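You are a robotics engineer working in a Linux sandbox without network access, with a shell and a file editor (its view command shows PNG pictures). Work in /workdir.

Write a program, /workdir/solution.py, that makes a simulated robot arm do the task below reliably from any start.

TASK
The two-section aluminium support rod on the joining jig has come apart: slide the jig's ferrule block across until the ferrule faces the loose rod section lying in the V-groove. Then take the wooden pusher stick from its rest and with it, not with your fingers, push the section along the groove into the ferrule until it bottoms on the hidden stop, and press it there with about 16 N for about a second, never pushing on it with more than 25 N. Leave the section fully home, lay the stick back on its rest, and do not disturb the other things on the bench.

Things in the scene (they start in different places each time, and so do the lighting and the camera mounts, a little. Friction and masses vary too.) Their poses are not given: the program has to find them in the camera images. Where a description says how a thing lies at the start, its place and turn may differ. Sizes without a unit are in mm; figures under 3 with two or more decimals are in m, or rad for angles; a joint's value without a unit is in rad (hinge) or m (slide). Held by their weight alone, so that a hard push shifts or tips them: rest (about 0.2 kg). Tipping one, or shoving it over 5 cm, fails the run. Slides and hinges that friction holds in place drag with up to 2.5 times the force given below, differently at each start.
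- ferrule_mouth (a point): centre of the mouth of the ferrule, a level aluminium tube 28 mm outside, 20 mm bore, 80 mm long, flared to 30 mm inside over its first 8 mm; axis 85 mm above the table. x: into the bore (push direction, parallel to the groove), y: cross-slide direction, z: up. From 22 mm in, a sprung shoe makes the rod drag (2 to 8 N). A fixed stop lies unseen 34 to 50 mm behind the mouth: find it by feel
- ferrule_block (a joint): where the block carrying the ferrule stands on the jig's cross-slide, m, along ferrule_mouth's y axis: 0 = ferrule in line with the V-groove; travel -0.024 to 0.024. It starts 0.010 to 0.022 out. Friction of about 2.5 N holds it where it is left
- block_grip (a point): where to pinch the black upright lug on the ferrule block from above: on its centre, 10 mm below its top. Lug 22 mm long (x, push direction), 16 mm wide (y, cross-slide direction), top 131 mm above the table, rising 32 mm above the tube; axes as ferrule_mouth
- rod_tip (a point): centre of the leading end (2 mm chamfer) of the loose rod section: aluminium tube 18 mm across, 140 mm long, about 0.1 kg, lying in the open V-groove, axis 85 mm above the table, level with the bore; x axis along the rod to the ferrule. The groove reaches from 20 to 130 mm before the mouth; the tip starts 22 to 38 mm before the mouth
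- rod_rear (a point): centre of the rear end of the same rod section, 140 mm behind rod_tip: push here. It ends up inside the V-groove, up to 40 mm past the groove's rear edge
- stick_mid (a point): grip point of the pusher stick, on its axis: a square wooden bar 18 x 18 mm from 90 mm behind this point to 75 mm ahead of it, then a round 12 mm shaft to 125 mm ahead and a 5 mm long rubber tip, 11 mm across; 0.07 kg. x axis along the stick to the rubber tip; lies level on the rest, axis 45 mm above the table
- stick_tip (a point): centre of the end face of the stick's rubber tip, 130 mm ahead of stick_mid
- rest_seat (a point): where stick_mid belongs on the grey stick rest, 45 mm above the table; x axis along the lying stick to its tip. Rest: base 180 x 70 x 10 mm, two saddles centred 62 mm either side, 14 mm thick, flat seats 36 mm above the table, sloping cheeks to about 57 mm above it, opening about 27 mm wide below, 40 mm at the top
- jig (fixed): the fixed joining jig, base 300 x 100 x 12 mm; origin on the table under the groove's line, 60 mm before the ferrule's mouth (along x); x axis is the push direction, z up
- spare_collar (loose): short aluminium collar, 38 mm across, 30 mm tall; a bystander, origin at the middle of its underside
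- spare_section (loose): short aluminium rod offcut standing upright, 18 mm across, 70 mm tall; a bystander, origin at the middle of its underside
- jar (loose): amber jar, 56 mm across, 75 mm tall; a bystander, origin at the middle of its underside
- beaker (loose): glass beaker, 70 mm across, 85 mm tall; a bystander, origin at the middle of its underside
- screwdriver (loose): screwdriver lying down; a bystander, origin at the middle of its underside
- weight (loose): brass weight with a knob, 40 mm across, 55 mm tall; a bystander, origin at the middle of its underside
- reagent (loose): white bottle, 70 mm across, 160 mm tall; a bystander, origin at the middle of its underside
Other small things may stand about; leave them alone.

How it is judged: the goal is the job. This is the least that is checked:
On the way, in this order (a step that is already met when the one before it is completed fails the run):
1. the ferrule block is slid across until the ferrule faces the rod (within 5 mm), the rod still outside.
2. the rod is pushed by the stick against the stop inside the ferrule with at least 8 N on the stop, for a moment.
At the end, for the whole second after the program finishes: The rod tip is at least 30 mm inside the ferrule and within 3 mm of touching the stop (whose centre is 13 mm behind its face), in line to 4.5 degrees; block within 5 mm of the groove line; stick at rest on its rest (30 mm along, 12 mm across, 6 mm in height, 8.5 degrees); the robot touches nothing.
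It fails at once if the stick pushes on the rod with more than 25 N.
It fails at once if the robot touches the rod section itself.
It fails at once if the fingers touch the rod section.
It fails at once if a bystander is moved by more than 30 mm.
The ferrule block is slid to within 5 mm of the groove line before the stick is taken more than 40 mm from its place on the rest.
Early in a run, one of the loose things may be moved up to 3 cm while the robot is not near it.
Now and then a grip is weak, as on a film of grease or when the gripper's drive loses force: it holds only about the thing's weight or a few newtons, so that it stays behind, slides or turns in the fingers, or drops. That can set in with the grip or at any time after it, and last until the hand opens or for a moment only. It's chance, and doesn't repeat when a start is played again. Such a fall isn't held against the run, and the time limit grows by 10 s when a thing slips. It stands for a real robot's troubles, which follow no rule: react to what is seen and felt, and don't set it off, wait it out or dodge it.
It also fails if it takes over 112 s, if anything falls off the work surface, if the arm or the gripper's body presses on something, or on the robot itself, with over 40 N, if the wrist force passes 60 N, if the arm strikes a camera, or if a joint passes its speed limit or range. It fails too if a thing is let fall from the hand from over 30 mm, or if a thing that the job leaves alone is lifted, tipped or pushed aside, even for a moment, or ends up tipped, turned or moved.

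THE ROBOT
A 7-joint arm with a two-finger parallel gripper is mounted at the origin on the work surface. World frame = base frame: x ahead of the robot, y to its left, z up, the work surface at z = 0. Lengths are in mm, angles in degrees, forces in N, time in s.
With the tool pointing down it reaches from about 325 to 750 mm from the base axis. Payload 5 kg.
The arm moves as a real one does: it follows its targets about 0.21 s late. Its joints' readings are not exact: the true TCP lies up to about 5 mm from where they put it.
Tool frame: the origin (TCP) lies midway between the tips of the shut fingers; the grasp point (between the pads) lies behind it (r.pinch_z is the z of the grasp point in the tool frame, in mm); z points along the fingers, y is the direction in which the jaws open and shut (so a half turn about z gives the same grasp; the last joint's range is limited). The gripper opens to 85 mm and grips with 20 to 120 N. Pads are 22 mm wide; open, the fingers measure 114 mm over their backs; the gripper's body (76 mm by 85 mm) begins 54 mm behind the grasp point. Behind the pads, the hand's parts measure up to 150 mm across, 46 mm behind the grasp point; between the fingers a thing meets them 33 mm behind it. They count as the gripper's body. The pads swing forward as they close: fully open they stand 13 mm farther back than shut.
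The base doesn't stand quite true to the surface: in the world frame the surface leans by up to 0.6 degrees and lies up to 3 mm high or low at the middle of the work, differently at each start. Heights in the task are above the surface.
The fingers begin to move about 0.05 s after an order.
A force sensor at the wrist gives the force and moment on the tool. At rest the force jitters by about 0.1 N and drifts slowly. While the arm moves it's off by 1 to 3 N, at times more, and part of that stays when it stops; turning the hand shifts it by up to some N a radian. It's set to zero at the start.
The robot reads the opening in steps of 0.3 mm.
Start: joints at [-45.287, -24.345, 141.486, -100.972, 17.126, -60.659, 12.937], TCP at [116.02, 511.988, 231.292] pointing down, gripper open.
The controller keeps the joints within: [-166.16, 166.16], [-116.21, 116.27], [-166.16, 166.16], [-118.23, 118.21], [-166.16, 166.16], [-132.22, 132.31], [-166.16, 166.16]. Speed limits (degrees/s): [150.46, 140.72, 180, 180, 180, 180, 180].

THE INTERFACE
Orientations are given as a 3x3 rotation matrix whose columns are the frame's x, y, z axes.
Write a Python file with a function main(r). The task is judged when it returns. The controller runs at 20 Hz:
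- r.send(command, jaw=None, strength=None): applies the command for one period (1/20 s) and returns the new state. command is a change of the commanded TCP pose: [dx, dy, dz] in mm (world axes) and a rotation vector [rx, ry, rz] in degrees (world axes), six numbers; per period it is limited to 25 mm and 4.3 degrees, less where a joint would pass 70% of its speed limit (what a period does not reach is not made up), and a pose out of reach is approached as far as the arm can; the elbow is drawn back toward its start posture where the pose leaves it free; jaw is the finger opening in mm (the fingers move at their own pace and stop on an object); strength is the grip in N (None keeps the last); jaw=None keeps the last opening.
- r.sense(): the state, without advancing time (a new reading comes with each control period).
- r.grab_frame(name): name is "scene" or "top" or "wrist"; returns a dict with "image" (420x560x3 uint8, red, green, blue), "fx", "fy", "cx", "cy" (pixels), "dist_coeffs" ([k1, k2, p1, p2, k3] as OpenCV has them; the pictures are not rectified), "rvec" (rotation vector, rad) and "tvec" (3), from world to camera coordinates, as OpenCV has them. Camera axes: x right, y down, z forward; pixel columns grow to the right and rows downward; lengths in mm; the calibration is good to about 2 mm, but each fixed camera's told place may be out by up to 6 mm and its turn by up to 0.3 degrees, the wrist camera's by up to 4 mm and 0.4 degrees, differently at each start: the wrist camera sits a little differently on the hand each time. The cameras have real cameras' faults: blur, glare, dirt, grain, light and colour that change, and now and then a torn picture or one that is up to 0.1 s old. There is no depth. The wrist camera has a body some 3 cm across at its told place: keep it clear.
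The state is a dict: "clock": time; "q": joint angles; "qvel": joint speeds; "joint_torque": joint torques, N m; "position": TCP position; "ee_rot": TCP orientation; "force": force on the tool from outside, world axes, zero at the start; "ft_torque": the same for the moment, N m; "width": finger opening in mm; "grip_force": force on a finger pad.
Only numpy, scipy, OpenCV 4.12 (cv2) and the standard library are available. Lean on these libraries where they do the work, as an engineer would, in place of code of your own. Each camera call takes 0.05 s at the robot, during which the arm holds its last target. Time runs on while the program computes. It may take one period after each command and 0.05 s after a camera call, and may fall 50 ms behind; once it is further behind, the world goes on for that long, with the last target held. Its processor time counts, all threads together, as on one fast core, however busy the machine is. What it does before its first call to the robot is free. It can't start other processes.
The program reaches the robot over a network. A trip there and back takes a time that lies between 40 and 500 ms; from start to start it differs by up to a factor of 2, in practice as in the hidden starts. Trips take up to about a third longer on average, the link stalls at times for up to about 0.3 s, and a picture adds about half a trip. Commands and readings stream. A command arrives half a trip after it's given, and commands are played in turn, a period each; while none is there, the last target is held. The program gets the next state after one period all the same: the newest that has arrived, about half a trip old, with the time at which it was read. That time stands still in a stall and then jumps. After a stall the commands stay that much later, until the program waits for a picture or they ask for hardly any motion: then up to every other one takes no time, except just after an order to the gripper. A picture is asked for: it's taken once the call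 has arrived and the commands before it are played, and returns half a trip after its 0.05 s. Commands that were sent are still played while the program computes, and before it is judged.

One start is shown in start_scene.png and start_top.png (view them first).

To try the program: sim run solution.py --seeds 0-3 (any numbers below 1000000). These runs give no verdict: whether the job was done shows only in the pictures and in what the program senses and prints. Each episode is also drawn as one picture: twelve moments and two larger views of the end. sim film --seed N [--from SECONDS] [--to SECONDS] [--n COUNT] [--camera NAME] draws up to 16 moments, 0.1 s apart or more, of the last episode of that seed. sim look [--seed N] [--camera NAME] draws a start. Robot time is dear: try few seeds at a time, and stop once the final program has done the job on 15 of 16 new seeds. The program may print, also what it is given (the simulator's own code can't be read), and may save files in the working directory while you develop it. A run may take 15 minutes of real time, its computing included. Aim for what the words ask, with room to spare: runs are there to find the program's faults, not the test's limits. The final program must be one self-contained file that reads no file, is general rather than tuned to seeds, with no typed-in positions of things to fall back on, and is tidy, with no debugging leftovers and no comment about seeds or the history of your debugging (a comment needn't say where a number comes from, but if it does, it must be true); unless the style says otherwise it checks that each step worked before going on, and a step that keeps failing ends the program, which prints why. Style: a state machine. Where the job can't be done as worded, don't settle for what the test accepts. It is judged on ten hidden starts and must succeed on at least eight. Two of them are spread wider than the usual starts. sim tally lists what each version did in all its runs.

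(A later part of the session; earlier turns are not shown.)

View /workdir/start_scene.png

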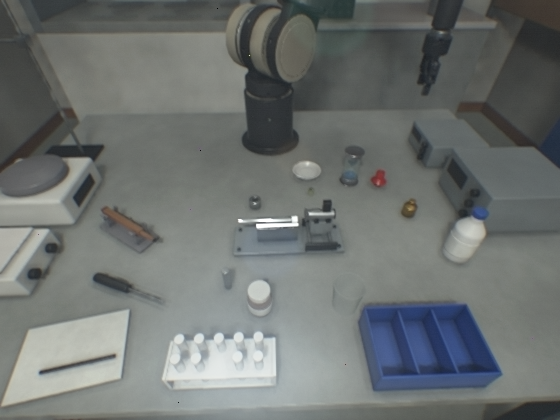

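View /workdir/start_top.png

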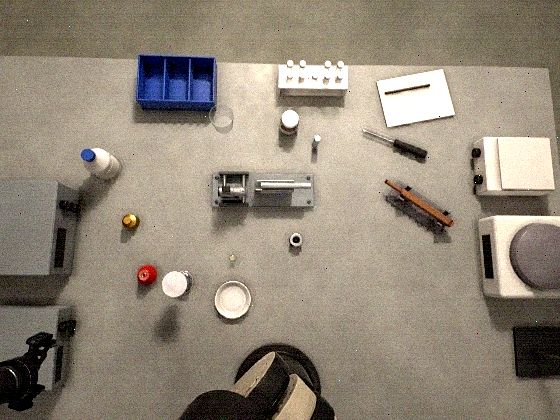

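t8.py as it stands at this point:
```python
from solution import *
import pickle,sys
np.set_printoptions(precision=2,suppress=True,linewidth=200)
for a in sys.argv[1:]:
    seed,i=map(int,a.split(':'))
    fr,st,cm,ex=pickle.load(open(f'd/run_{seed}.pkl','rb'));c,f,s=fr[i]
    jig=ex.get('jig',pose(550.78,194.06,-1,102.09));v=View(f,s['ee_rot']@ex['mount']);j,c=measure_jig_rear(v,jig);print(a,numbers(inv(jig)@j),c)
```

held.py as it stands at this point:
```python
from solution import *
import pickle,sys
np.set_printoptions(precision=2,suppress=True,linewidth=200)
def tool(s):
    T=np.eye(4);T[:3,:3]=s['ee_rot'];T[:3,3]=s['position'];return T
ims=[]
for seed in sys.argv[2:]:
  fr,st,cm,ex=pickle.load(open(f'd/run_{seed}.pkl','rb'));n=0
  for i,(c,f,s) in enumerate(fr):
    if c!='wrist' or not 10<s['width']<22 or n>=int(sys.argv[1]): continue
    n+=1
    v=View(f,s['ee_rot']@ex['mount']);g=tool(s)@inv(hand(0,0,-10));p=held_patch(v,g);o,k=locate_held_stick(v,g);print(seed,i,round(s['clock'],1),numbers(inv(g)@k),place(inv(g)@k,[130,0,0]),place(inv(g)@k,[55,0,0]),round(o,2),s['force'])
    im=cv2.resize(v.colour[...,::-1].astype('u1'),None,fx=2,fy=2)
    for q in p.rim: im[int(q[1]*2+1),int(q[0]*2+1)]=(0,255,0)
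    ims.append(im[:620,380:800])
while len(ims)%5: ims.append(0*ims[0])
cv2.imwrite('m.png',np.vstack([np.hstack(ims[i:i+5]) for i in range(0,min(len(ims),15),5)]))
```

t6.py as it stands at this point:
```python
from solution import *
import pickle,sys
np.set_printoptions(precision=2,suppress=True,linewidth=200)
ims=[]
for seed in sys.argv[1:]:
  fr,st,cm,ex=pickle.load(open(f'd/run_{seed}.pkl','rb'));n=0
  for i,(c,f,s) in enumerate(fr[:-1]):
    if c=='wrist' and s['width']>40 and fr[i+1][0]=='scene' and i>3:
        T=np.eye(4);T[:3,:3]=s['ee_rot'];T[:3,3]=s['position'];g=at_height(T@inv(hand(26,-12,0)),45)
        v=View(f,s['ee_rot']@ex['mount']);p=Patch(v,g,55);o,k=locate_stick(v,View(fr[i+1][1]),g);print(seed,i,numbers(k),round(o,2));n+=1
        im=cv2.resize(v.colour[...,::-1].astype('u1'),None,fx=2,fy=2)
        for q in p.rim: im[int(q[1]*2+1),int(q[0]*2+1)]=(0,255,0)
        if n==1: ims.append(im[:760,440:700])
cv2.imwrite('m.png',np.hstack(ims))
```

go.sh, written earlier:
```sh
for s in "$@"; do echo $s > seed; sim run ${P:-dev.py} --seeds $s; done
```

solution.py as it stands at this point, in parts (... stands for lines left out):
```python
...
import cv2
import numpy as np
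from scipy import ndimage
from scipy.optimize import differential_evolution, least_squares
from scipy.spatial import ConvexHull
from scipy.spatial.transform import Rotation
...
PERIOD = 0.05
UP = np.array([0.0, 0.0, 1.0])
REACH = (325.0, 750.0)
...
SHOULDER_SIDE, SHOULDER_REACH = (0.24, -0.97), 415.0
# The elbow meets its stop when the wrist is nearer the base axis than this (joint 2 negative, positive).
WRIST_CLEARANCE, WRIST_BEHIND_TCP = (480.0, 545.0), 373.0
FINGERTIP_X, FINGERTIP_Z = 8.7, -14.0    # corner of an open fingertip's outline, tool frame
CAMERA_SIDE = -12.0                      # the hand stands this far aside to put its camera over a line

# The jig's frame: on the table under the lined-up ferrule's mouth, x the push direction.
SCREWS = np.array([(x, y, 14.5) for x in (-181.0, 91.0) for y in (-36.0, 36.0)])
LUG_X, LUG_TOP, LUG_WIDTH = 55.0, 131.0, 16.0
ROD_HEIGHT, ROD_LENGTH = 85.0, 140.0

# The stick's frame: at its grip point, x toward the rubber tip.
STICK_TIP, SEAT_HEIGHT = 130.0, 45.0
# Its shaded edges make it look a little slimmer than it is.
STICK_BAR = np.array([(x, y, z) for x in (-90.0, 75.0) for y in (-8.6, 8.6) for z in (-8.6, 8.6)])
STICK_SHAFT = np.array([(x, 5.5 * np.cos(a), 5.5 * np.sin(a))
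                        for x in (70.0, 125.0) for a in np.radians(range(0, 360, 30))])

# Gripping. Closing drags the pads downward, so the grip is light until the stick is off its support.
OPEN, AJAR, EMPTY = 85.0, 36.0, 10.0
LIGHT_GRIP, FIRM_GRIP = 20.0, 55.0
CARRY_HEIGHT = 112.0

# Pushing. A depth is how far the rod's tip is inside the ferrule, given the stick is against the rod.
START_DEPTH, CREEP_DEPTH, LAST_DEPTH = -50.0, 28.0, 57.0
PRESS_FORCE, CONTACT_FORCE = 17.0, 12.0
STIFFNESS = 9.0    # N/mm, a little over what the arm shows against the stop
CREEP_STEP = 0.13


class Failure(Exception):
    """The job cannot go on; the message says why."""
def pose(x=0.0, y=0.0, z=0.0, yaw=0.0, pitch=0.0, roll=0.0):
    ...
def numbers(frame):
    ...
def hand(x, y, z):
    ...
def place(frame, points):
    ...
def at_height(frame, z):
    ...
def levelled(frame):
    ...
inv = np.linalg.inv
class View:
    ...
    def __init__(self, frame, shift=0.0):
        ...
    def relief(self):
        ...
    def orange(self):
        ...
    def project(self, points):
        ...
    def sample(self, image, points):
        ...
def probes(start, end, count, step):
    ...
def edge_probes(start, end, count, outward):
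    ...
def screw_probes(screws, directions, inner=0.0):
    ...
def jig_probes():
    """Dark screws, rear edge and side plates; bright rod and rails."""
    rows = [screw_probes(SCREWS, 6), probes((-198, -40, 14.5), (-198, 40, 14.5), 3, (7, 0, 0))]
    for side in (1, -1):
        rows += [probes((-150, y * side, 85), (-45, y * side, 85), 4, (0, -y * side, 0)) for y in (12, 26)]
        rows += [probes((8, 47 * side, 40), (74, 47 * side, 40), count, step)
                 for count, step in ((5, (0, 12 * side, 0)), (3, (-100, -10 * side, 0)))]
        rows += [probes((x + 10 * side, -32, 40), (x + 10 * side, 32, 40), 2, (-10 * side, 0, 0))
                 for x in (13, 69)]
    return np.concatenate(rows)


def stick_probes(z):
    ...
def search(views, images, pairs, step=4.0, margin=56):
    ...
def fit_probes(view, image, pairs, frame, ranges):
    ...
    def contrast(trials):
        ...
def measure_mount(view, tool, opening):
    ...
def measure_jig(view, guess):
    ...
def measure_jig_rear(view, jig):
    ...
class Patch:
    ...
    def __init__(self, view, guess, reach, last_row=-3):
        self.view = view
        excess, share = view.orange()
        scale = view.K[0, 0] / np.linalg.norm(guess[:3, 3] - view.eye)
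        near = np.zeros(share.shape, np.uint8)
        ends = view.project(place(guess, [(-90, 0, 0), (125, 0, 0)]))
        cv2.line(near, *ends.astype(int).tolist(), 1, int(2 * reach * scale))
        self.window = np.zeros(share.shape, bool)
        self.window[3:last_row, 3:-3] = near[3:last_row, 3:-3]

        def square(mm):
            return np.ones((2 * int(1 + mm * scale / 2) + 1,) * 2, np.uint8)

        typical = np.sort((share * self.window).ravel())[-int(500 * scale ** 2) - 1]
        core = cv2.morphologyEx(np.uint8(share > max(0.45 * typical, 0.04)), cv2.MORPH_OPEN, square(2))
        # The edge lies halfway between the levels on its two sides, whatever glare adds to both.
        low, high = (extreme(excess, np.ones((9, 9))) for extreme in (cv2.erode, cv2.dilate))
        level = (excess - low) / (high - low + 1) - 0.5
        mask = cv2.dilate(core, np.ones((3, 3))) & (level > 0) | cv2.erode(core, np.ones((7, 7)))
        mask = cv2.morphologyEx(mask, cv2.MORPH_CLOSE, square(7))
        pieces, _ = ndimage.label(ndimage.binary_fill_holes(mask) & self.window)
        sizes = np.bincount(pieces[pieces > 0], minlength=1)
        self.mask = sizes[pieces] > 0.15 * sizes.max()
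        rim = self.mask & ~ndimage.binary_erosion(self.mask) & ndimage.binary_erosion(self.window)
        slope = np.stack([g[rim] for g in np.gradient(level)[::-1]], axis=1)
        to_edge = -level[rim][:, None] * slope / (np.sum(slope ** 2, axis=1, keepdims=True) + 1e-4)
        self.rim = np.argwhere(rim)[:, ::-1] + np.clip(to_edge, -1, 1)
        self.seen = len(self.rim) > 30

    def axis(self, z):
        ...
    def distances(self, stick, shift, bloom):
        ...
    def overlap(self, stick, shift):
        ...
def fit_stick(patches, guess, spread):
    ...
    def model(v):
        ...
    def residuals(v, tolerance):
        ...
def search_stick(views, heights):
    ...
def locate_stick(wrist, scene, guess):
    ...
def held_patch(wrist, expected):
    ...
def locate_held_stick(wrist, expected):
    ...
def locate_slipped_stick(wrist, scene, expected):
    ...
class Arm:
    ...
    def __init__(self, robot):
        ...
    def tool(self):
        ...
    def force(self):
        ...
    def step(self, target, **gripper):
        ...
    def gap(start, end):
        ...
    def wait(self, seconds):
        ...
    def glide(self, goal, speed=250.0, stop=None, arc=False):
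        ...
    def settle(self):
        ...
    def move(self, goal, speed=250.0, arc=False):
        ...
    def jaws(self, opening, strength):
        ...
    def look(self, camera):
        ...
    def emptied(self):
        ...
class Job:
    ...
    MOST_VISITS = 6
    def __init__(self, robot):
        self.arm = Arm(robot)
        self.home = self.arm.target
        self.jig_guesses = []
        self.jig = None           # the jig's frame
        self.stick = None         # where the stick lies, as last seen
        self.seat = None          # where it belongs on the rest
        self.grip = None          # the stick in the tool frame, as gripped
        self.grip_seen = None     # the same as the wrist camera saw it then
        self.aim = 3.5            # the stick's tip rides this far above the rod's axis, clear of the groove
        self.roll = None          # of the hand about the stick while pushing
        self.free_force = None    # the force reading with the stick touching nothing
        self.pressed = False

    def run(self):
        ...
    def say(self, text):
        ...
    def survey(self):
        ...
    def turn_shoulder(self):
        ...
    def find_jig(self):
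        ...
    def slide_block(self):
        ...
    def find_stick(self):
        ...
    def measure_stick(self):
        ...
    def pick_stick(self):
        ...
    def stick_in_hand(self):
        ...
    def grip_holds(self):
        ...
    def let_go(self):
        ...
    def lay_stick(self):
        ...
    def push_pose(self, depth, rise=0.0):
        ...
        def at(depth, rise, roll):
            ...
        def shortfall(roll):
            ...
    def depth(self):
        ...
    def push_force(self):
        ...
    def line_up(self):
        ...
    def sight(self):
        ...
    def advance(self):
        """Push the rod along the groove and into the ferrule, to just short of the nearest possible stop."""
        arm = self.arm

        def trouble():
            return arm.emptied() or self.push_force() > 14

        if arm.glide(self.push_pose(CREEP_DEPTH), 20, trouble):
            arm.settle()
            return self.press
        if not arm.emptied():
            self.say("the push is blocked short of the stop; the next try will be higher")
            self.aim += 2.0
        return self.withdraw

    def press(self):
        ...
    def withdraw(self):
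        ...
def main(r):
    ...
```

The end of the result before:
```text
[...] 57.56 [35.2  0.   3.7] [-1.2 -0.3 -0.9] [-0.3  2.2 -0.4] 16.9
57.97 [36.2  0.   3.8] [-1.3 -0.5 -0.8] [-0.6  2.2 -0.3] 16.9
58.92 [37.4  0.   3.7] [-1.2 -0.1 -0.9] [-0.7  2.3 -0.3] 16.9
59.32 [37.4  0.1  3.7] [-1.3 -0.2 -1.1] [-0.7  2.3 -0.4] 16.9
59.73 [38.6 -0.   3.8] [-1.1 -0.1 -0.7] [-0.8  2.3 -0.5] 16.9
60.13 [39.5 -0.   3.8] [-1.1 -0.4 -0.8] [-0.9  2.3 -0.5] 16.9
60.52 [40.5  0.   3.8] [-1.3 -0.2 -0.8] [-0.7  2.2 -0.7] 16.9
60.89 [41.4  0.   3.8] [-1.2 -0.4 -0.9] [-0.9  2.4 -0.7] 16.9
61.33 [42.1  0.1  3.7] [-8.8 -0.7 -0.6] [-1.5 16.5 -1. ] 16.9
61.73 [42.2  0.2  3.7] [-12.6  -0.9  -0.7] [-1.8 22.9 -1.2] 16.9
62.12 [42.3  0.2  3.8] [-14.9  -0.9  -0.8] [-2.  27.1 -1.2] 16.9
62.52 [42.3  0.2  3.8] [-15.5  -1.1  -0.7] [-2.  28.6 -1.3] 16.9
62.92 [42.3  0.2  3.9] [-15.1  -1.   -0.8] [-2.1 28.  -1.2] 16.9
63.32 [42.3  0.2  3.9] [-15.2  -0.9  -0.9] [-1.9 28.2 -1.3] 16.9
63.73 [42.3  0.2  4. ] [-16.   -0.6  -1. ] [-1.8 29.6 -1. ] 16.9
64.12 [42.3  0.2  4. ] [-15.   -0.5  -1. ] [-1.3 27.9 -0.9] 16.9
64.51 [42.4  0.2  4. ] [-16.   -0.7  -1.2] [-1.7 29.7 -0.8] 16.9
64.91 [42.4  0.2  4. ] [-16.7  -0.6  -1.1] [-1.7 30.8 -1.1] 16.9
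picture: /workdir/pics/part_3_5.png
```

```bash
cd /workdir; cat > t8.py <<'E'
from solution import *
import pickle,sys
np.set_printoptions(precision=1,suppress=True,linewidth=200)
for seed in sys.argv[1:]:
  fr,st,cm,ex=pickle.load(open(f'd/run_{seed}.pkl','rb'));jig=ex.get('jig',pose(550.78,194.06,-1,102.09));out=[]
  for c,f,s in fr:
    if c!='wrist' or s['width']>22 or place(inv(jig),s['position'])[0]<-278 or abs(place(inv(jig),s['position'])[1])>9: continue
    v=View(f,s['ee_rot']@ex['mount']);relief = cv2.GaussianBlur(v.relief(), (0, 0), 1.5)
    j,_=fit_probes(v, relief, screw_probes(SCREWS[:2], 16, 3.0), jig, (8, 8, 12, 0));out.append(numbers(inv(jig)@j)[:3])
  print(seed,*out)
E
python3 t8.py 1 2 3 4 5
```

```text
1 [-2.9 -1.3 -0.5] [-2.7 -1.3 -1. ]
2 [-4.  -3.6  2.6] [-3.9 -3.5  2.4] [-3.2 -3.   4.4] [-3.3 -3.   4. ] [-3.9 -3.6  2.7] [-3.9 -3.6  2.5] [-3.4 -2.9  4.1] [-3.4 -2.9  3.7]
3 [ 0.2 -0.  -0.2] [ 0.1 -0.1 -0.4] [-0.1  0.  -0.4] [ 0.4 -0.  -0.6]
4 [-0.3  0.2  2.5] [-0.2  0.2  2.3] [-0.2  0.5  2.3] [-0.4  0.7  1.7]
5 [0.2 0.3 1.1] [0.1 0.3 2.2] [-0.1  0.1  1.4] [-0.2  0.1  1.7] [0.6 0.7 0.4] [0.7 0.8 0.2]
```

```bash
cd /workdir; python3 - <<'E'
s=open('solution.py').read()
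s=s.replace("(x, y, 14.5) for x","(x, y, 12.0) for x").replace("-40, 14.5), (-198, 40, 14.5)","-40, 12), (-198, 40, 12)")
s=s.replace("# Its shaded edges make it look a little slimmer than it is.","# The wood as it looks in the pictures: a little slimmer and longer than it is.")
s=s.replace("for x in (-90.0, 75.0)","for x in (-90.4, 75.0)").replace("for x in (70.0, 125.0)","for x in (70.0, 125.4)")
s=s.replace("self.aim = 3.5 ","self.aim = 4.0 ").replace("PRESS_FORCE, CONTACT_FORCE = 17.0, 12.0","PRESS_FORCE, CONTACT_FORCE = 16.5, 12.0")
s=s.replace("arm.glide(self.push_pose(CREEP_DEPTH), 20, trouble)","arm.glide(self.push_pose(CREEP_DEPTH), 14, trouble)").replace("self.push_force() > 14","self.push_force() > CONTACT_FORCE")
open('solution.py','w').write(s)
E
cat > devg.py <<'E'
import sys; sys.path.insert(0,'/workdir')
import numpy as np, solution, dev
from solution import *
class J(solution.Job):
    def advance(s):
        n=super().advance()
        if n!=s.press: return n
        a=s.arm;T=a.target;a.move(s.push_pose(25));z=a.tool[2,3];f0=a.wait(.3)
        for i in range(130):
            a.step(pose(z=-.13)@a.target)
            if (a.force-f0)[2]>1.0: break
        print('GROOVE clearance',round(z-a.tool[2,3],1),(a.force-f0)@s.jig[:3,:3]);a.glide(s.push_pose(25));a.move(T,15);return n
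solution.Job=J
main=dev.main
E
P=devg.py bash go.sh 6 7 8 9
```

```text
seed 6: ran (73.14 s, 1.59 s of it while the program computed)
  peaks (forces smoothed over 0.04 s; joint_speed as a share of its limit): {'wrist_N': 16.41, 'joint_speed': 0.37}
  printed:
       0.0 s  survey
       2.0 s  turn_shoulder
       6.4 s  find_jig
       8.7 s  DBG [543.49 194.5    4.42  86.11] 1.94 [ 9.12 -6.72  4.42  1.11]
       8.7 s  DBG [543.52 194.57   4.61  86.15] 1.83 [ 9.2  -6.74  4.61  1.15]
       8.7 s  slide_block
      15.8 s  DBG width 15.444 [-2.94  0.44  6.65]
      17.0 s  measure_stick
      22.0 s  DBG [ 374.42 -397.77   49.27   61.7    -0.05   -0.07] 0.90
      22.0 s  pick_stick
      30.2 s  line_up
      34.0 s  DBG slip 0.5 -5.2 1.3
      34.0 s  DBG slip 0.6 -3.4 0.8
      35.2 s  sight
      37.2 s  DBG rear [(array([-3.02, -3.24]), 2.76), (array([-2.94, -3.25]), 2.63)]
      38.5 s  advance
    GROOVE clearance 8.1 [-0.    1.09  1.17]
      48.9 s  press
      49.2 s  DBG slip -0.0 -0.2 0.1
      53.7 s  DBG slip 0.5 -1.1 0.3
      59.4 s  pressed with 15.8 N, 43 mm in
      59.4 s  withdraw
      60.6 s  lay_stick
      64.0 s  DBG slip -0.6 -1.3 -0.9
      66.8 s  let_go
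      67.9 s  measure_stick
      70.3 s  DBG [ 374.44 -397.55   48.88   61.67   -0.03    0.14] 0.90
      70.3 s  done: the rod is home and the stick is on its rest
    mount [-0.52 -1.3   2.18] lag 0.65415 q4 -115.75258902402692
seed 6 drawn, picture: /workdir/pics/film_30_6.png
1 run
seed 7: ran (68.78 s, 1.62 s of it while the program computed)
  peaks (forces smoothed over 0.04 s; joint_speed as a share of its limit): {'wrist_N': 17.89, 'joint_speed': 0.23}
  printed:
       0.0 s  survey
       1.8 s  find_jig
       7.2 s  DBG [540.18 110.03   3.15  82.53] 2.15 [ 1.1  -8.11  3.15  0.03]
       7.2 s  DBG [540.19 110.     3.06  82.53] 2.09 [ 1.07 -8.12  3.06  0.03]
       7.2 s  slide_block
      14.2 s  DBG width 15.73 [-0.98 -0.28 16.13]
      15.4 s  measure_stick
      18.6 s  DBG [ 457.37 -219.65   45.22   37.63    0.03    0.01] 0.90
      18.6 s  pick_stick
      26.4 s  line_up
      29.2 s  DBG slip -0.3 1.0 -0.3
      29.9 s  sight
      31.9 s  DBG rear [(array([-2.94,  0.91]), 1.96), (array([-2.9 ,  0.84]), 2.01)]
      33.1 s  advance
    GROOVE clearance 10.5 [-0.52 -0.5   1.12]
      44.3 s  press
      44.6 s  DBG slip -0.3 1.2 -1.3
      48.9 s  DBG slip 0.2 1.0 -1.4
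      53.3 s  DBG slip 0.2 1.0 -1.5
      57.3 s  pressed with 15.6 N, 48 mm in
      57.3 s  withdraw
      58.6 s  lay_stick
      60.5 s  DBG slip -0.4 3.2 -3.4
      63.4 s  let_go
      64.5 s  measure_stick
      66.2 s  DBG [ 457.77 -220.52   44.82   37.78   -0.04   -0.1 ] 0.93
      66.2 s  done: the rod is home and the stick is on its rest
    mount [-0.54  1.03  0.46] lag 0.6125 q4 -110.73167369054066
seed 7 drawn, picture: /workdir/pics/film_31_7.png
1 run
seed 8: stopped at 122.01 s: out of time (122.01 s, 2.33 s of it while the program computed)
  peaks (forces smoothed over 0.04 s; joint_speed as a share of its limit): {'wrist_N': 15.64, 'joint_speed': 0.22}
  printed:
       0.0 s  survey
       1.6 s  find_jig
       6.3 s  DBG [502.68 185.36   2.7   97.73] 1.34 [ 6.94 -3.62  2.7   0.23]
       6.3 s  DBG [502.71 185.64   3.09  97.76] 1.18 [ 7.22 -3.68  3.09  0.26]
       6.3 s  slide_block
      13.2 s  DBG width 15.444 [-2.94  0.75  7.7 ]
      14.4 s  measure_stick
      18.5 s  DBG [ 392.47 -264.88   30.92   25.7    -4.03   -0.14] 0.94
      18.5 s  pick_stick
      26.7 s  line_up
      30.0 s  DBG slip -0.2 -7.6 4.2
      30.0 s  DBG slip -0.3 -7.4 3.6
      30.0 s  the stick has slipped in the fingers
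      30.0 s  withdraw
      31.4 s  lay_stick
      34.0 s  DBG slip -0.5 1.5 -2.8
      37.1 s  let_go
      38.1 s  measure_stick
      40.4 s  DBG [ 393.67 -265.93   25.42   25.41    0.11   -0.06] 0.96
      40.4 s  pick_stick
      48.5 s  line_up
      51.7 s  DBG slip -1.1 -9.4 5.1
      51.7 s  DBG slip -1.2 -9.3 5.5
      51.7 s  the stick has slipped in the fingers
      51.7 s  withdraw
      53.0 s  lay_stick
      55.6 s  DBG slip -1.3 -0.9 -2.7
      58.9 s  let_go
      59.9 s  measure_stick
      62.2 s  DBG [ 392.06 -265.88   30.71   25.47   -3.77   -0.2 ] 0.93
      62.2 s  pick_stick
      70.4 s  line_up
      73.6 s  DBG slip -0.6 -7.0 4.5
      73.6 s  DBG slip -0.7 -7.8 4.0
      73.6 s  the stick has slipped in the fingers
      73.6 s  withdraw
      75.0 s  lay_stick
      77.6 s  DBG slip -0.5 1.7 -2.3
      80.7 s  let_go
      81.7 s  measure_stick
      84.0 s  DBG [ 393.42 -266.05   30.68   25.43   -3.79   -0.32] 0.95
      84.0 s  pick_stick
      92.1 s  line_up
      95.3 s  DBG slip -0.5 -7.1 3.8
      95.3 s  DBG slip -0.7 -7.9 4.3
      95.3 s  the stick has slipped in the fingers
      95.3 s  withdraw
      96.7 s  lay_stick
      99.3 s  DBG slip -0.3 1.5 -2.5
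     102.4 s  let_go
     103.5 s  measure_stick
     105.8 s  DBG [ 393.92 -265.76   25.82   25.4     0.12   -0.09] 0.96
     105.8 s  pick_stick
     113.1 s  the grip does not tighten
     113.3 s  let_go
     114.3 s  measure_stick
     116.6 s  DBG [ 393.32 -267.06   30.32   25.26   -3.41    0.13] 0.94
     116.6 s  pick_stick
    mount [0.45 1.25 0.12] lag 0.6333500000000001 q4 -117.78331003932571
seed 8 drawn, picture: /workdir/pics/film_32_8.png
1 run
seed 9: ran (114.44 s, 3.32 s of it while the program computed)
  peaks (forces smoothed over 0.04 s; joint_speed as a share of its limit): {'wrist_N': 15.59, 'joint_speed': 0.38}
  printed:
       0.0 s  survey
       1.5 s  turn_shoulder
       6.7 s  find_jig
       9.0 s  DBG [626.83 218.58  -0.74  97.07] 1.90 [ 4.17 -3.4  -0.74 -0.43]
       9.0 s  DBG [626.72 218.62  -0.78  97.08] 1.98 [ 4.22 -3.3  -0.78 -0.42]
       9.0 s  slide_block
      15.5 s  DBG width 15.444 [-5.22 -0.24  6.37]
      16.7 s  measure_stick
      21.8 s  DBG [ 552.68 -444.85   45.61   54.84    0.      0.13] 0.90
      21.8 s  pick_stick
      28.9 s  line_up
      33.0 s  DBG slip 0.4 -1.2 -0.7
      33.6 s  sight
      35.6 s  DBG rear [(array([-3.77, -2.67]), 1.26), (array([-3.83, -2.78]), 1.16)]
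      36.5 s  advance
    GROOVE clearance 15.8 [ 0.16 -0.1   0.48]
      49.8 s  press
      50.1 s  DBG slip -3.5 5.6 -7.9
      50.1 s  DBG slip -3.6 6.3 -7.8
      50.1 s  the stick has slipped in the fingers
      50.1 s  withdraw
      52.5 s  lay_stick
      56.0 s  DBG slip -4.4 2.6 -7.7
      56.0 s  DBG slip -4.6 1.9 -7.6
      56.0 s  the stick has slipped in the fingers
      56.0 s  it has slid -5 mm, risen -10 mm and turned -8 degrees
      60.9 s  let_go
      61.8 s  measure_stick
      63.8 s  DBG [ 554.15 -442.54   45.31   54.96    0.02    0.18] 0.93
      63.8 s  pick_stick
      71.1 s  line_up
      75.1 s  DBG slip 0.7 -2.6 -2.6
      75.7 s  sight
      77.7 s  DBG rear [(array([-0.02,  0.06]), 1.75), (array([-0.2 , -0.01]), 1.79)]
      78.6 s  advance
    GROOVE clearance 7.9 [0.22 0.2  1.05]
      88.8 s  press
      89.1 s  DBG slip 0.6 -0.2 -3.3
      93.3 s  DBG slip 0.8 -0.2 -3.1
      97.5 s  DBG slip 0.7 -0.3 -3.2
     101.7 s  pressed with 15.3 N, 50 mm in
     101.7 s  withdraw
     103.0 s  lay_stick
     106.8 s  DBG slip 0.1 -3.0 -3.1
     109.4 s  let_go
     110.4 s  measure_stick
     112.0 s  DBG [ 552.46 -444.59   45.12   54.83    0.02    0.13] 0.92
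     112.0 s  done: the rod is home and the stick is on its rest
    mount [-0.53 -1.72  0.47] lag 0.54585 q4 -102.655736840885
seed 9 drawn, picture: /workdir/pics/film_33_9.png
1 run
```

```bash
cd /workdir; python3 held.py 5 8 6 7; cp m.png m3.png; python3 t6.py 8 6 7 9 5
```

View /workdir/m3.png

View /workdir/m.png

```text
8 8 24.9 [-0.51 -0.   15.62 -0.    1.55 -0.  ] [129.44  -0.    12.1 ] [54.47 -0.   14.13] 0.98 [-1.84  1.06  5.69]
8 9 30.5 [-0.98  0.   15.86  0.    4.49  0.  ] [128.62   0.     5.69] [53.85  0.   11.56] 0.98 [ 0.64 -0.06 -0.65]
8 10 30.9 [-0.92 -0.   15.23 -0.    4.1  -0.  ] [128.75  -0.     5.93] [53.94 -0.   11.29] 0.98 [ 0.83 -0.25 -0.73]
8 11 34.5 [-0.58 -0.   12.66 -0.   -0.22 -0.  ] [129.42  -0.    13.16] [54.42 -0.   12.87] 0.98 [-0.61  1.34 -0.59]
8 14 46.6 [-1.79  0.   10.26  0.   -4.6   0.  ] [127.79   0.    20.68] [53.03  0.   14.67] 0.98 [-2.34  4.25 14.2 ]
6 8 28.6 [-0.76  0.    0.73  0.    0.28  0.  ] [129.24   0.     0.09] [54.24  0.    0.46] 0.98 [-1.01  1.5  13.12]
6 9 34.6 [-0.99  0.    0.15  0.    0.89  0.  ] [128.99   0.    -1.87] [54.    0.   -0.71] 0.97 [-0.    0.32 -0.5 ]
6 10 35.0 [-0.76  0.    0.06  0.    0.66  0.  ] [129.23   0.    -1.43] [54.24  0.   -0.57] 0.97 [-0.38  0.11 -0.61]
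6 11 37.8 [-0.66 -0.   -0.98 -0.   -0.69 -0.  ] [129.33  -0.     0.58] [54.34 -0.   -0.32] 0.97 [-0.69 -0.47 -0.85]
6 12 38.3 [-0.73 -0.   -0.46 -0.   -0.05 -0.  ] [129.27  -0.    -0.34] [54.27 -0.   -0.41] 0.98 [-0.55 -0.38 -0.91]
7 8 24.8 [-0.6  -0.    1.86 -0.   -0.16 -0.  ] [129.4   -0.     2.22] [54.4  -0.    2.01] 0.97 [-3.53  0.58 17.07]
7 9 29.7 [-1.04 -0.    2.21 -0.   -0.55 -0.  ] [128.95  -0.01   3.46] [53.95 -0.    2.74] 0.91 [ 0.03  0.26 -0.87]
7 10 32.4 [-0.9  -0.    1.55 -0.   -1.34 -0.  ] [129.07  -0.01   4.59] [54.09 -0.    2.84] 0.91 [-0.24 -0.39 -0.33]
7 11 32.9 [-0.86 -0.    1.79 -0.   -1.27 -0.  ] [129.1   -0.01   4.66] [54.12 -0.    3.  ] 0.9 [-0.03 -0.18 -0.4 ]
7 12 45.1 [-0.89 -0.    2.02 -0.   -1.56 -0.  ] [129.06  -0.01   5.57] [54.09 -0.    3.52] 0.9 [ 0.01 -0.12 -0.8 ]
8 6 [ 392.47 -264.88   30.92   25.7    -4.03   -0.14] 0.94
8 12 [ 393.67 -265.93   25.45   25.41    0.11   -0.06] 0.96
8 18 [ 392.05 -265.88   30.71   25.47   -3.77   -0.2 ] 0.93
8 24 [ 393.42 -266.05   30.68   25.43   -3.79   -0.32] 0.95
8 30 [ 393.92 -265.75   25.85   25.4     0.12   -0.09] 0.96
8 33 [ 393.32 -267.06   30.33   25.26   -3.41    0.13] 0.94
6 6 [ 374.41 -397.77   49.27   61.7    -0.05   -0.07] 0.9
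6 16 [ 374.44 -397.55   48.88   61.67   -0.03    0.14] 0.9
7 6 [ 457.37 -219.65   45.22   37.63    0.03    0.01] 0.9
7 16 [ 457.77 -220.52   44.81   37.78   -0.04   -0.1 ] 0.93
9 6 [ 552.68 -444.85   45.61   54.84    0.      0.13] 0.9
9 18 [ 554.15 -442.54   45.31   54.96    0.02    0.18] 0.93
9 28 [ 552.46 -444.58   45.11   54.83    0.03    0.13] 0.92
5 6 [ 449.7  -275.38   42.09   61.58   -0.05    0.74] 0.91
5 13 [ 449.57 -275.8    41.98   61.65   -0.08    0.34] 0.89
5 16 [ 449.28 -276.05   42.13   61.65   -0.07    0.32] 0.89
5 25 [ 449.73 -275.42   42.18   61.68   -0.08    0.33] 0.89
```

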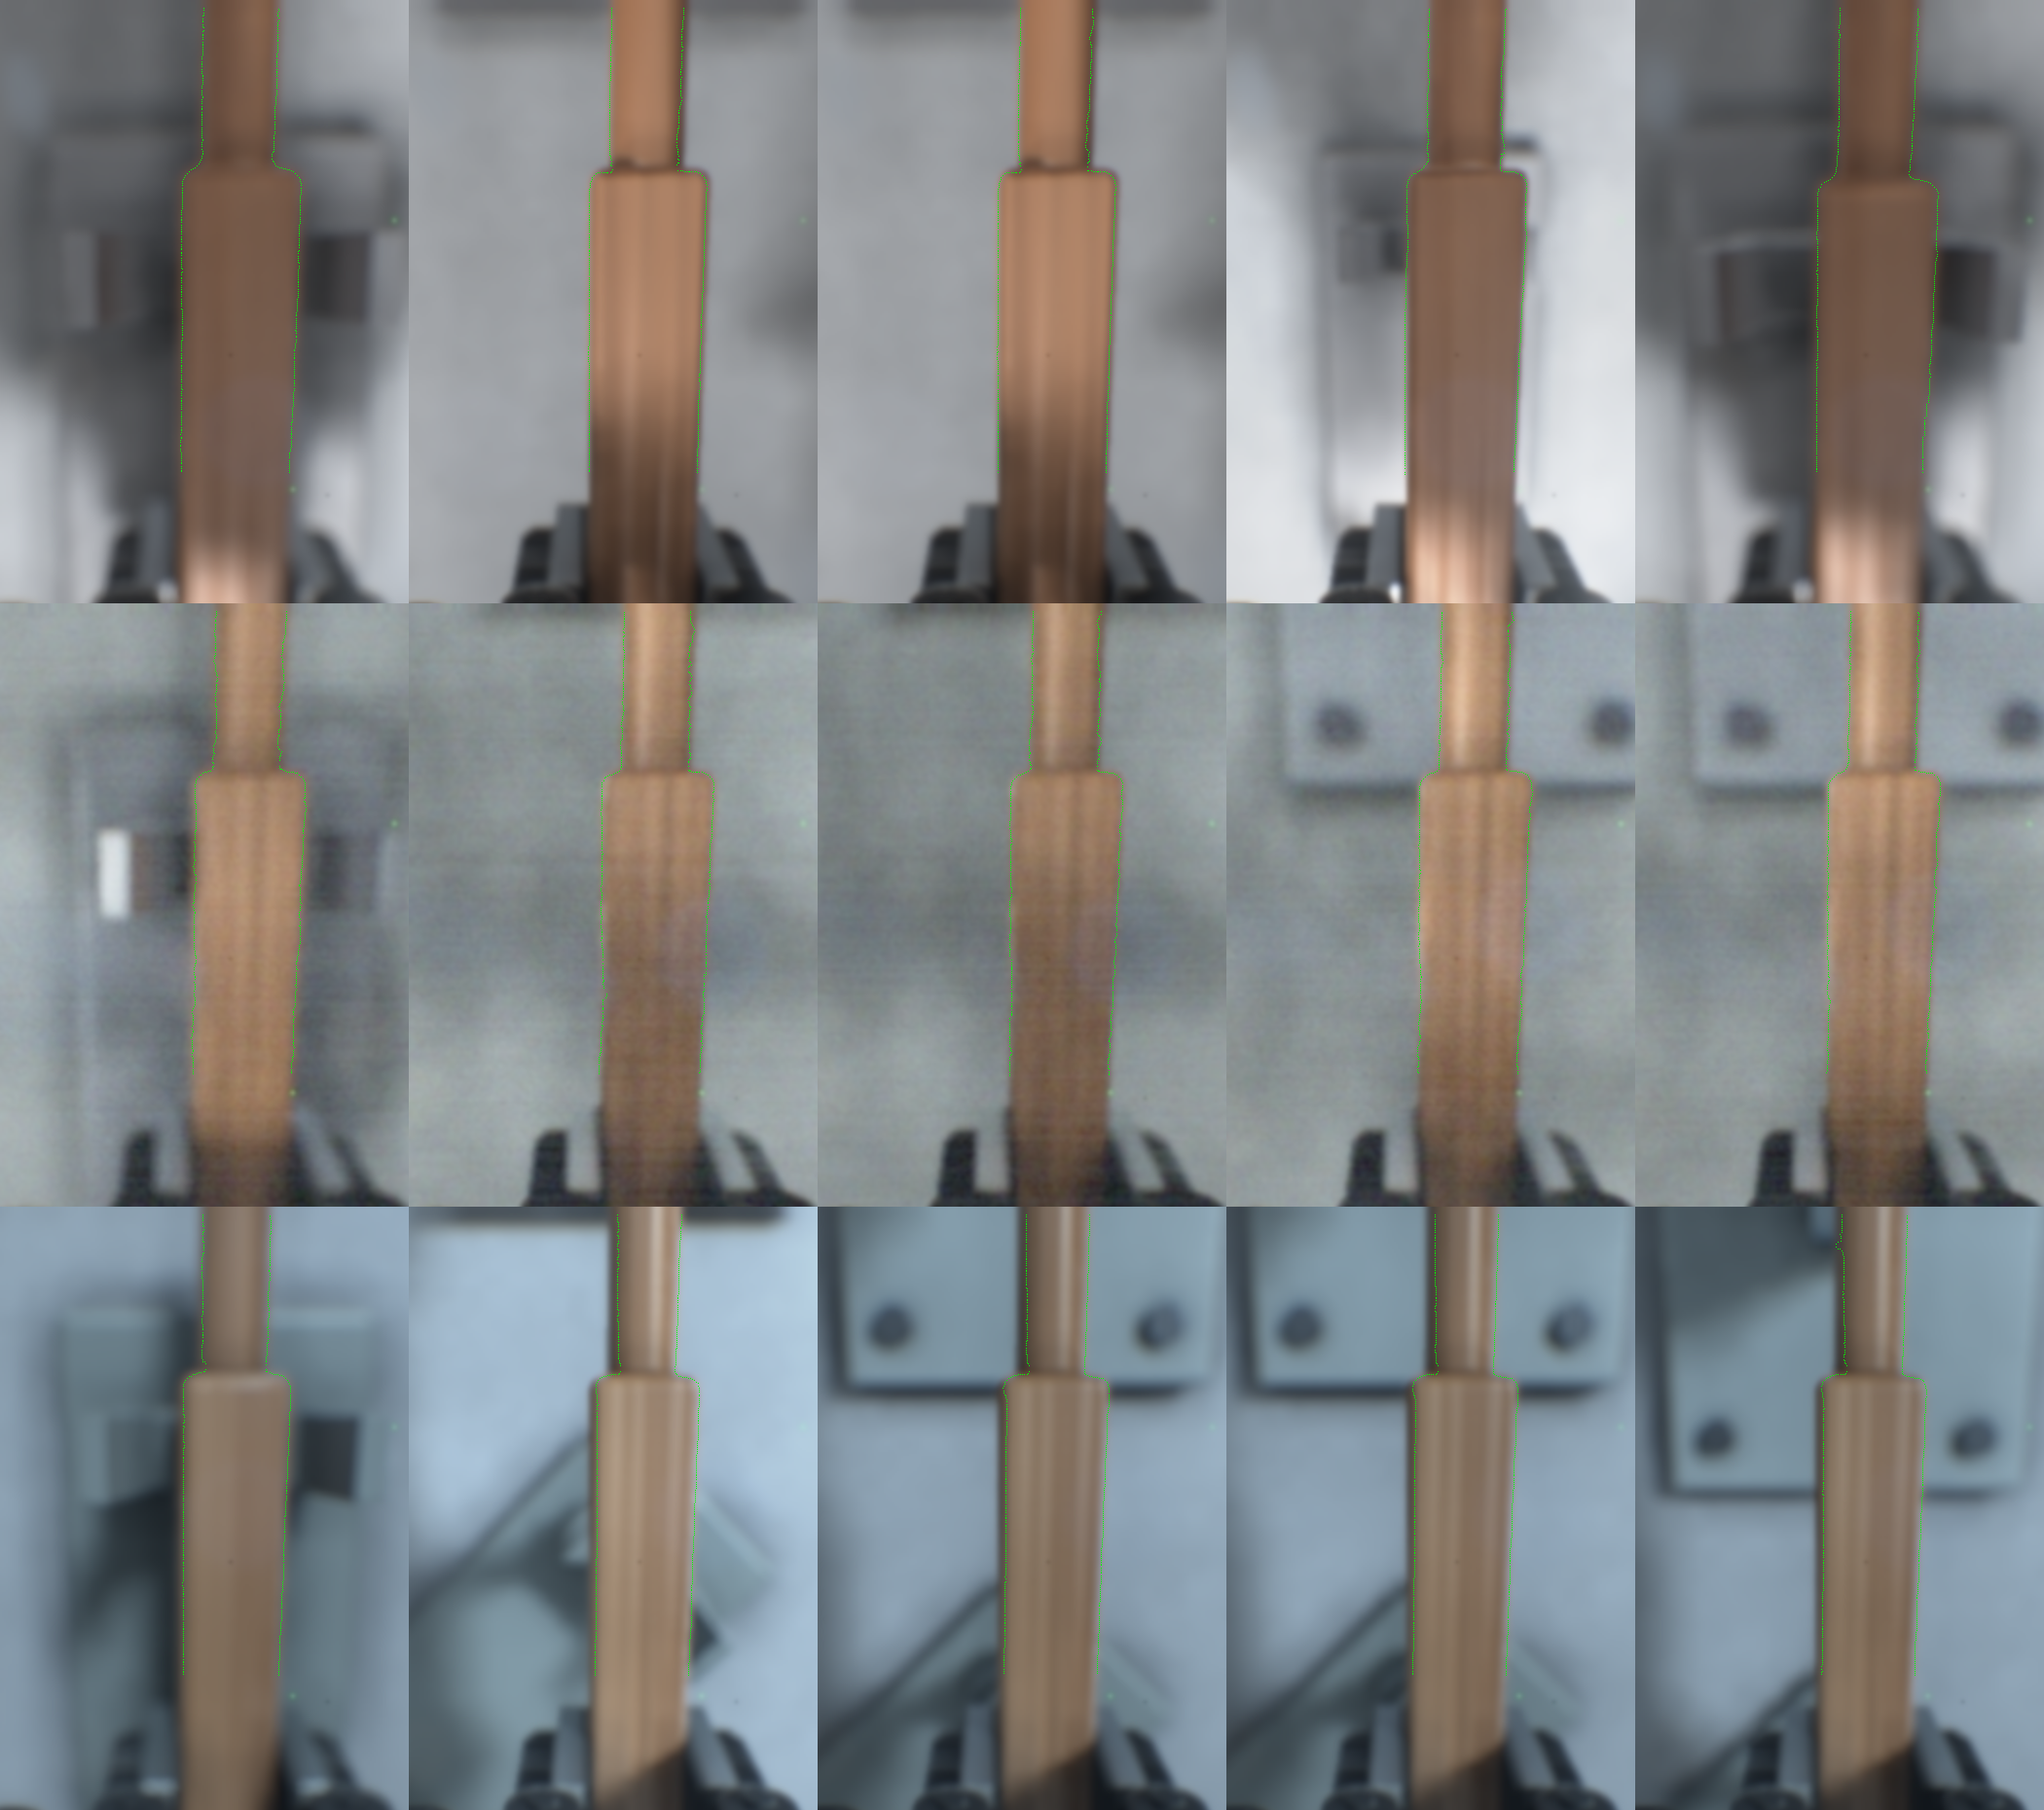

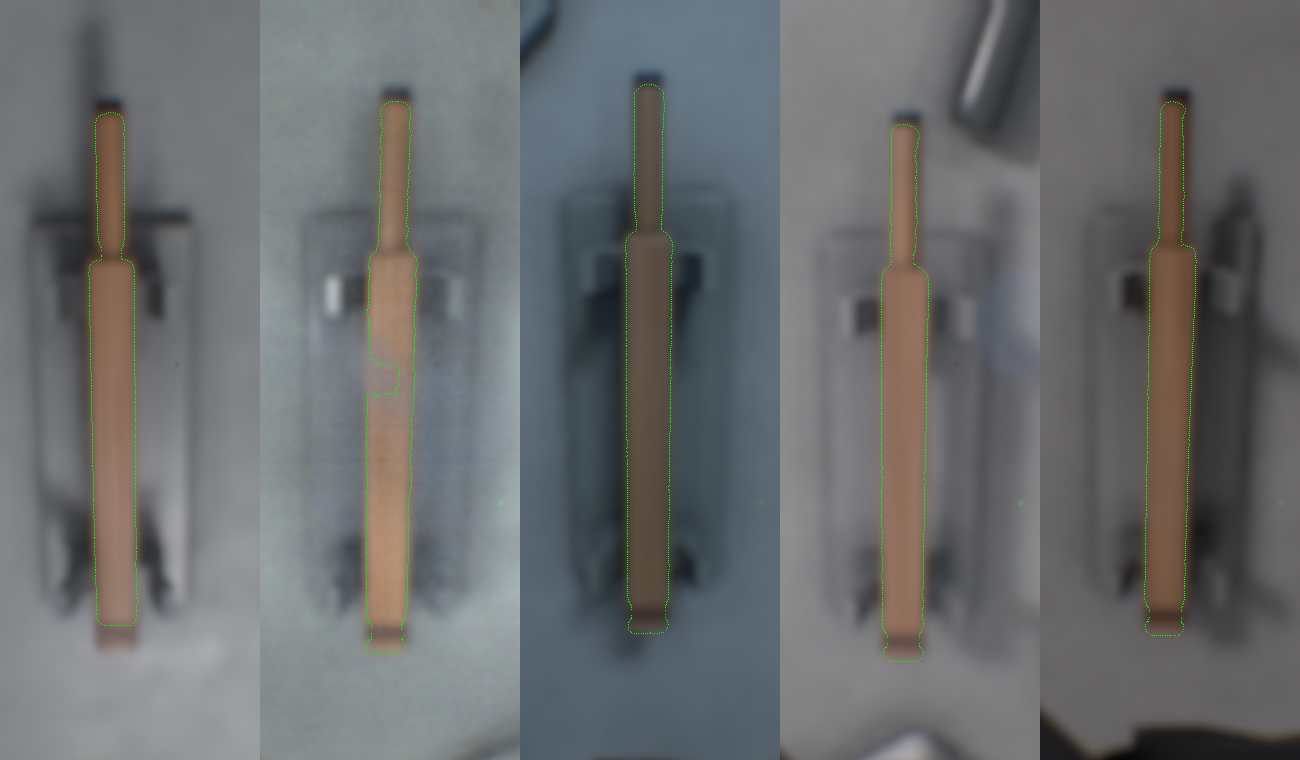

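```bash
cd /workdir; cat > t9.py <<'E'
import solution
from solution import *
import pickle,sys
np.set_printoptions(precision=1,suppress=True,linewidth=200)
B=STICK_BAR.copy()
for seed in sys.argv[1:]:
  fr,st,cm,ex=pickle.load(open(f'd/run_{seed}.pkl','rb'));n=0
  for i,(c,f,s) in enumerate(fr[:-1]):
    if c=='wrist' and s['width']>40 and fr[i+1][0]=='scene' and i>3 and n<2:
        n+=1
        T=np.eye(4);T[:3,:3]=s['ee_rot'];T[:3,3]=s['position'];g=at_height(T@inv(hand(26,-12,0)),45)
        v=View(f,s['ee_rot']@ex['mount']);p=Patch(v,g,55);out=[]
        for rear in (-90.4,-79):
            solution.STICK_BAR[:4,0]=rear
            (o,),k=max((fit_stick([p],a,(30,30,20,10,.4,.4,1.)) for a in p.axis(45)),key=lambda f:f[0]);out.append((round(k[2,3],1).item(),round(o,2).item()))
            if rear<-90: o2,k2=fit_stick([p,Patch(View(fr[i+1][1]),k,50)],k,(30,30,20,10,20,10,1.))
        print(seed,i,out,numbers(k2)[2:],np.array(o2)*100)
E
python3 t9.py 1 2 3 4 5 6 7 8 9; sed -i 's/0.45 \* typical/0.28 * typical/' solution.py; echo;  python3 t9.py 1 2 3 4 5 6 7 8 9
```

```text
1 5 [(47.0, 0.89), (62.9, 0.87)] [49.2 53.5 -0.4  7. ] [82.8 52.3]
2 6 [(41.5, 0.91), (57.7, 0.87)] [46.  47.3 -2.7  4.8] [85. 65.]
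2 20 [(41.5, 0.91), (57.7, 0.85)] [45.2 47.  -2.4  5. ] [86.5 61.5]
3 6 [(43.2, 0.92), (59.1, 0.86)] [44.6 43.9 -1.2  1.8] [91.6 71. ]
3 15 [(43.1, 0.92), (59.1, 0.88)] [44.1 44.  -1.   0. ] [90.  73.8]
4 6 [(49.7, 0.9), (65.6, 0.84)] [51.9 53.2 -0.8  6. ] [83.3 57.6]
4 15 [(49.9, 0.9), (65.8, 0.83)] [52.  53.1 -0.6  7. ] [82.4 58.8]
5 6 [(42.1, 0.91), (58.5, 0.83)] [45.3 61.8 -1.2  6.9] [82.7 54.8]
5 13 [(42.0, 0.89), (58.4, 0.85)] [45.6 61.8 -1.4  8.1] [83.1 52.2]
6 6 [(49.3, 0.9), (64.7, 0.83)] [50.8 61.7 -1.6 -0.3] [89.5 58.3]
6 16 [(48.9, 0.9), (64.4, 0.88)] [50.9 61.6 -1.3  4.3] [88.9 59.2]
7 6 [(45.2, 0.9), (61.1, 0.89)] [45.8 37.6 -0.1  2.5] [89.8 65.1]
7 16 [(44.8, 0.93), (60.8, 0.86)] [45.1 37.8 -0.3 -0.3] [92.7 66. ]
8 6 [(26.1, 0.95), (43.1, 0.92)] [30.9 25.7 -4.  -0.1] [94.2 71.5]
8 12 [(25.4, 0.96), (42.4, 0.92)] [27.5 25.4 -1.7 -0.5] [95.8 76.2]
9 6 [(45.6, 0.9), (61.6, 0.86)] [48.6 54.9 -0.9  8.3] [83.8 69. ]
9 18 [(45.3, 0.93), (61.4, 0.86)] [49.3 54.9 -2.2  6.9] [85.5 71.7]

1 5 [(47.0, 0.9), (62.9, 0.87)] [49.2 53.5 -0.4  7. ] [83.6 50.5]
2 6 [(41.6, 0.91), (57.8, 0.88)] [46.2 47.3 -2.7  4.7] [85.5 65. ]
2 20 [(41.6, 0.92), (57.9, 0.86)] [45.2 47.  -2.3  4.9] [87.  64.4]
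3 6 [(43.2, 0.93), (59.1, 0.87)] [44.6 43.9 -1.2  1.7] [93. 71.]
3 15 [(43.2, 0.93), (59.1, 0.9)] [44.2 44.  -1.  -0.1] [92.6 73.8]
4 6 [(49.8, 0.9), (65.8, 0.86)] [52.1 53.2 -0.7  6. ] [85.  59.2]
4 15 [(49.8, 0.9), (65.9, 0.86)] [51.9 53.1 -0.6  7. ] [84.  59.2]
5 6 [(42.5, 0.91), (58.8, 0.85)] [45.9 61.8 -1.3  7. ] [83.3 57.3]
5 13 [(42.0, 0.91), (58.4, 0.87)] [45.5 61.8 -1.2  8.2] [85.1 56.9]
6 6 [(49.2, 0.94), (64.7, 0.87)] [51.  61.8 -1.8 -0.8] [93.7 59.4]
6 16 [(49.0, 0.91), (64.5, 0.89)] [51.1 61.6 -1.4  4.3] [89.8 60.5]
7 6 [(45.2, 0.9), (61.1, 0.89)] [45.8 37.6 -0.1  2.5] [89.9 65.1]
7 16 [(44.8, 0.93), (60.8, 0.86)] [45.1 37.8 -0.3 -0.3] [92.8 65.7]
8 6 [(45.9, 0.91), (61.7, 0.85)] [50.1 25.7 -3.6  0.1] [89.8 69.7]
8 12 [(45.8, 0.93), (61.7, 0.87)] [50.2 25.4 -3.5 -0. ] [91.6 78.9]
9 6 [(45.8, 0.9), (61.7, 0.86)] [48.9 54.9 -0.8  8.3] [84.1 69.4]
9 18 [(45.4, 0.93), (61.5, 0.86)] [48.6 54.9 -1.5  6.9] [85.6 69.3]
```

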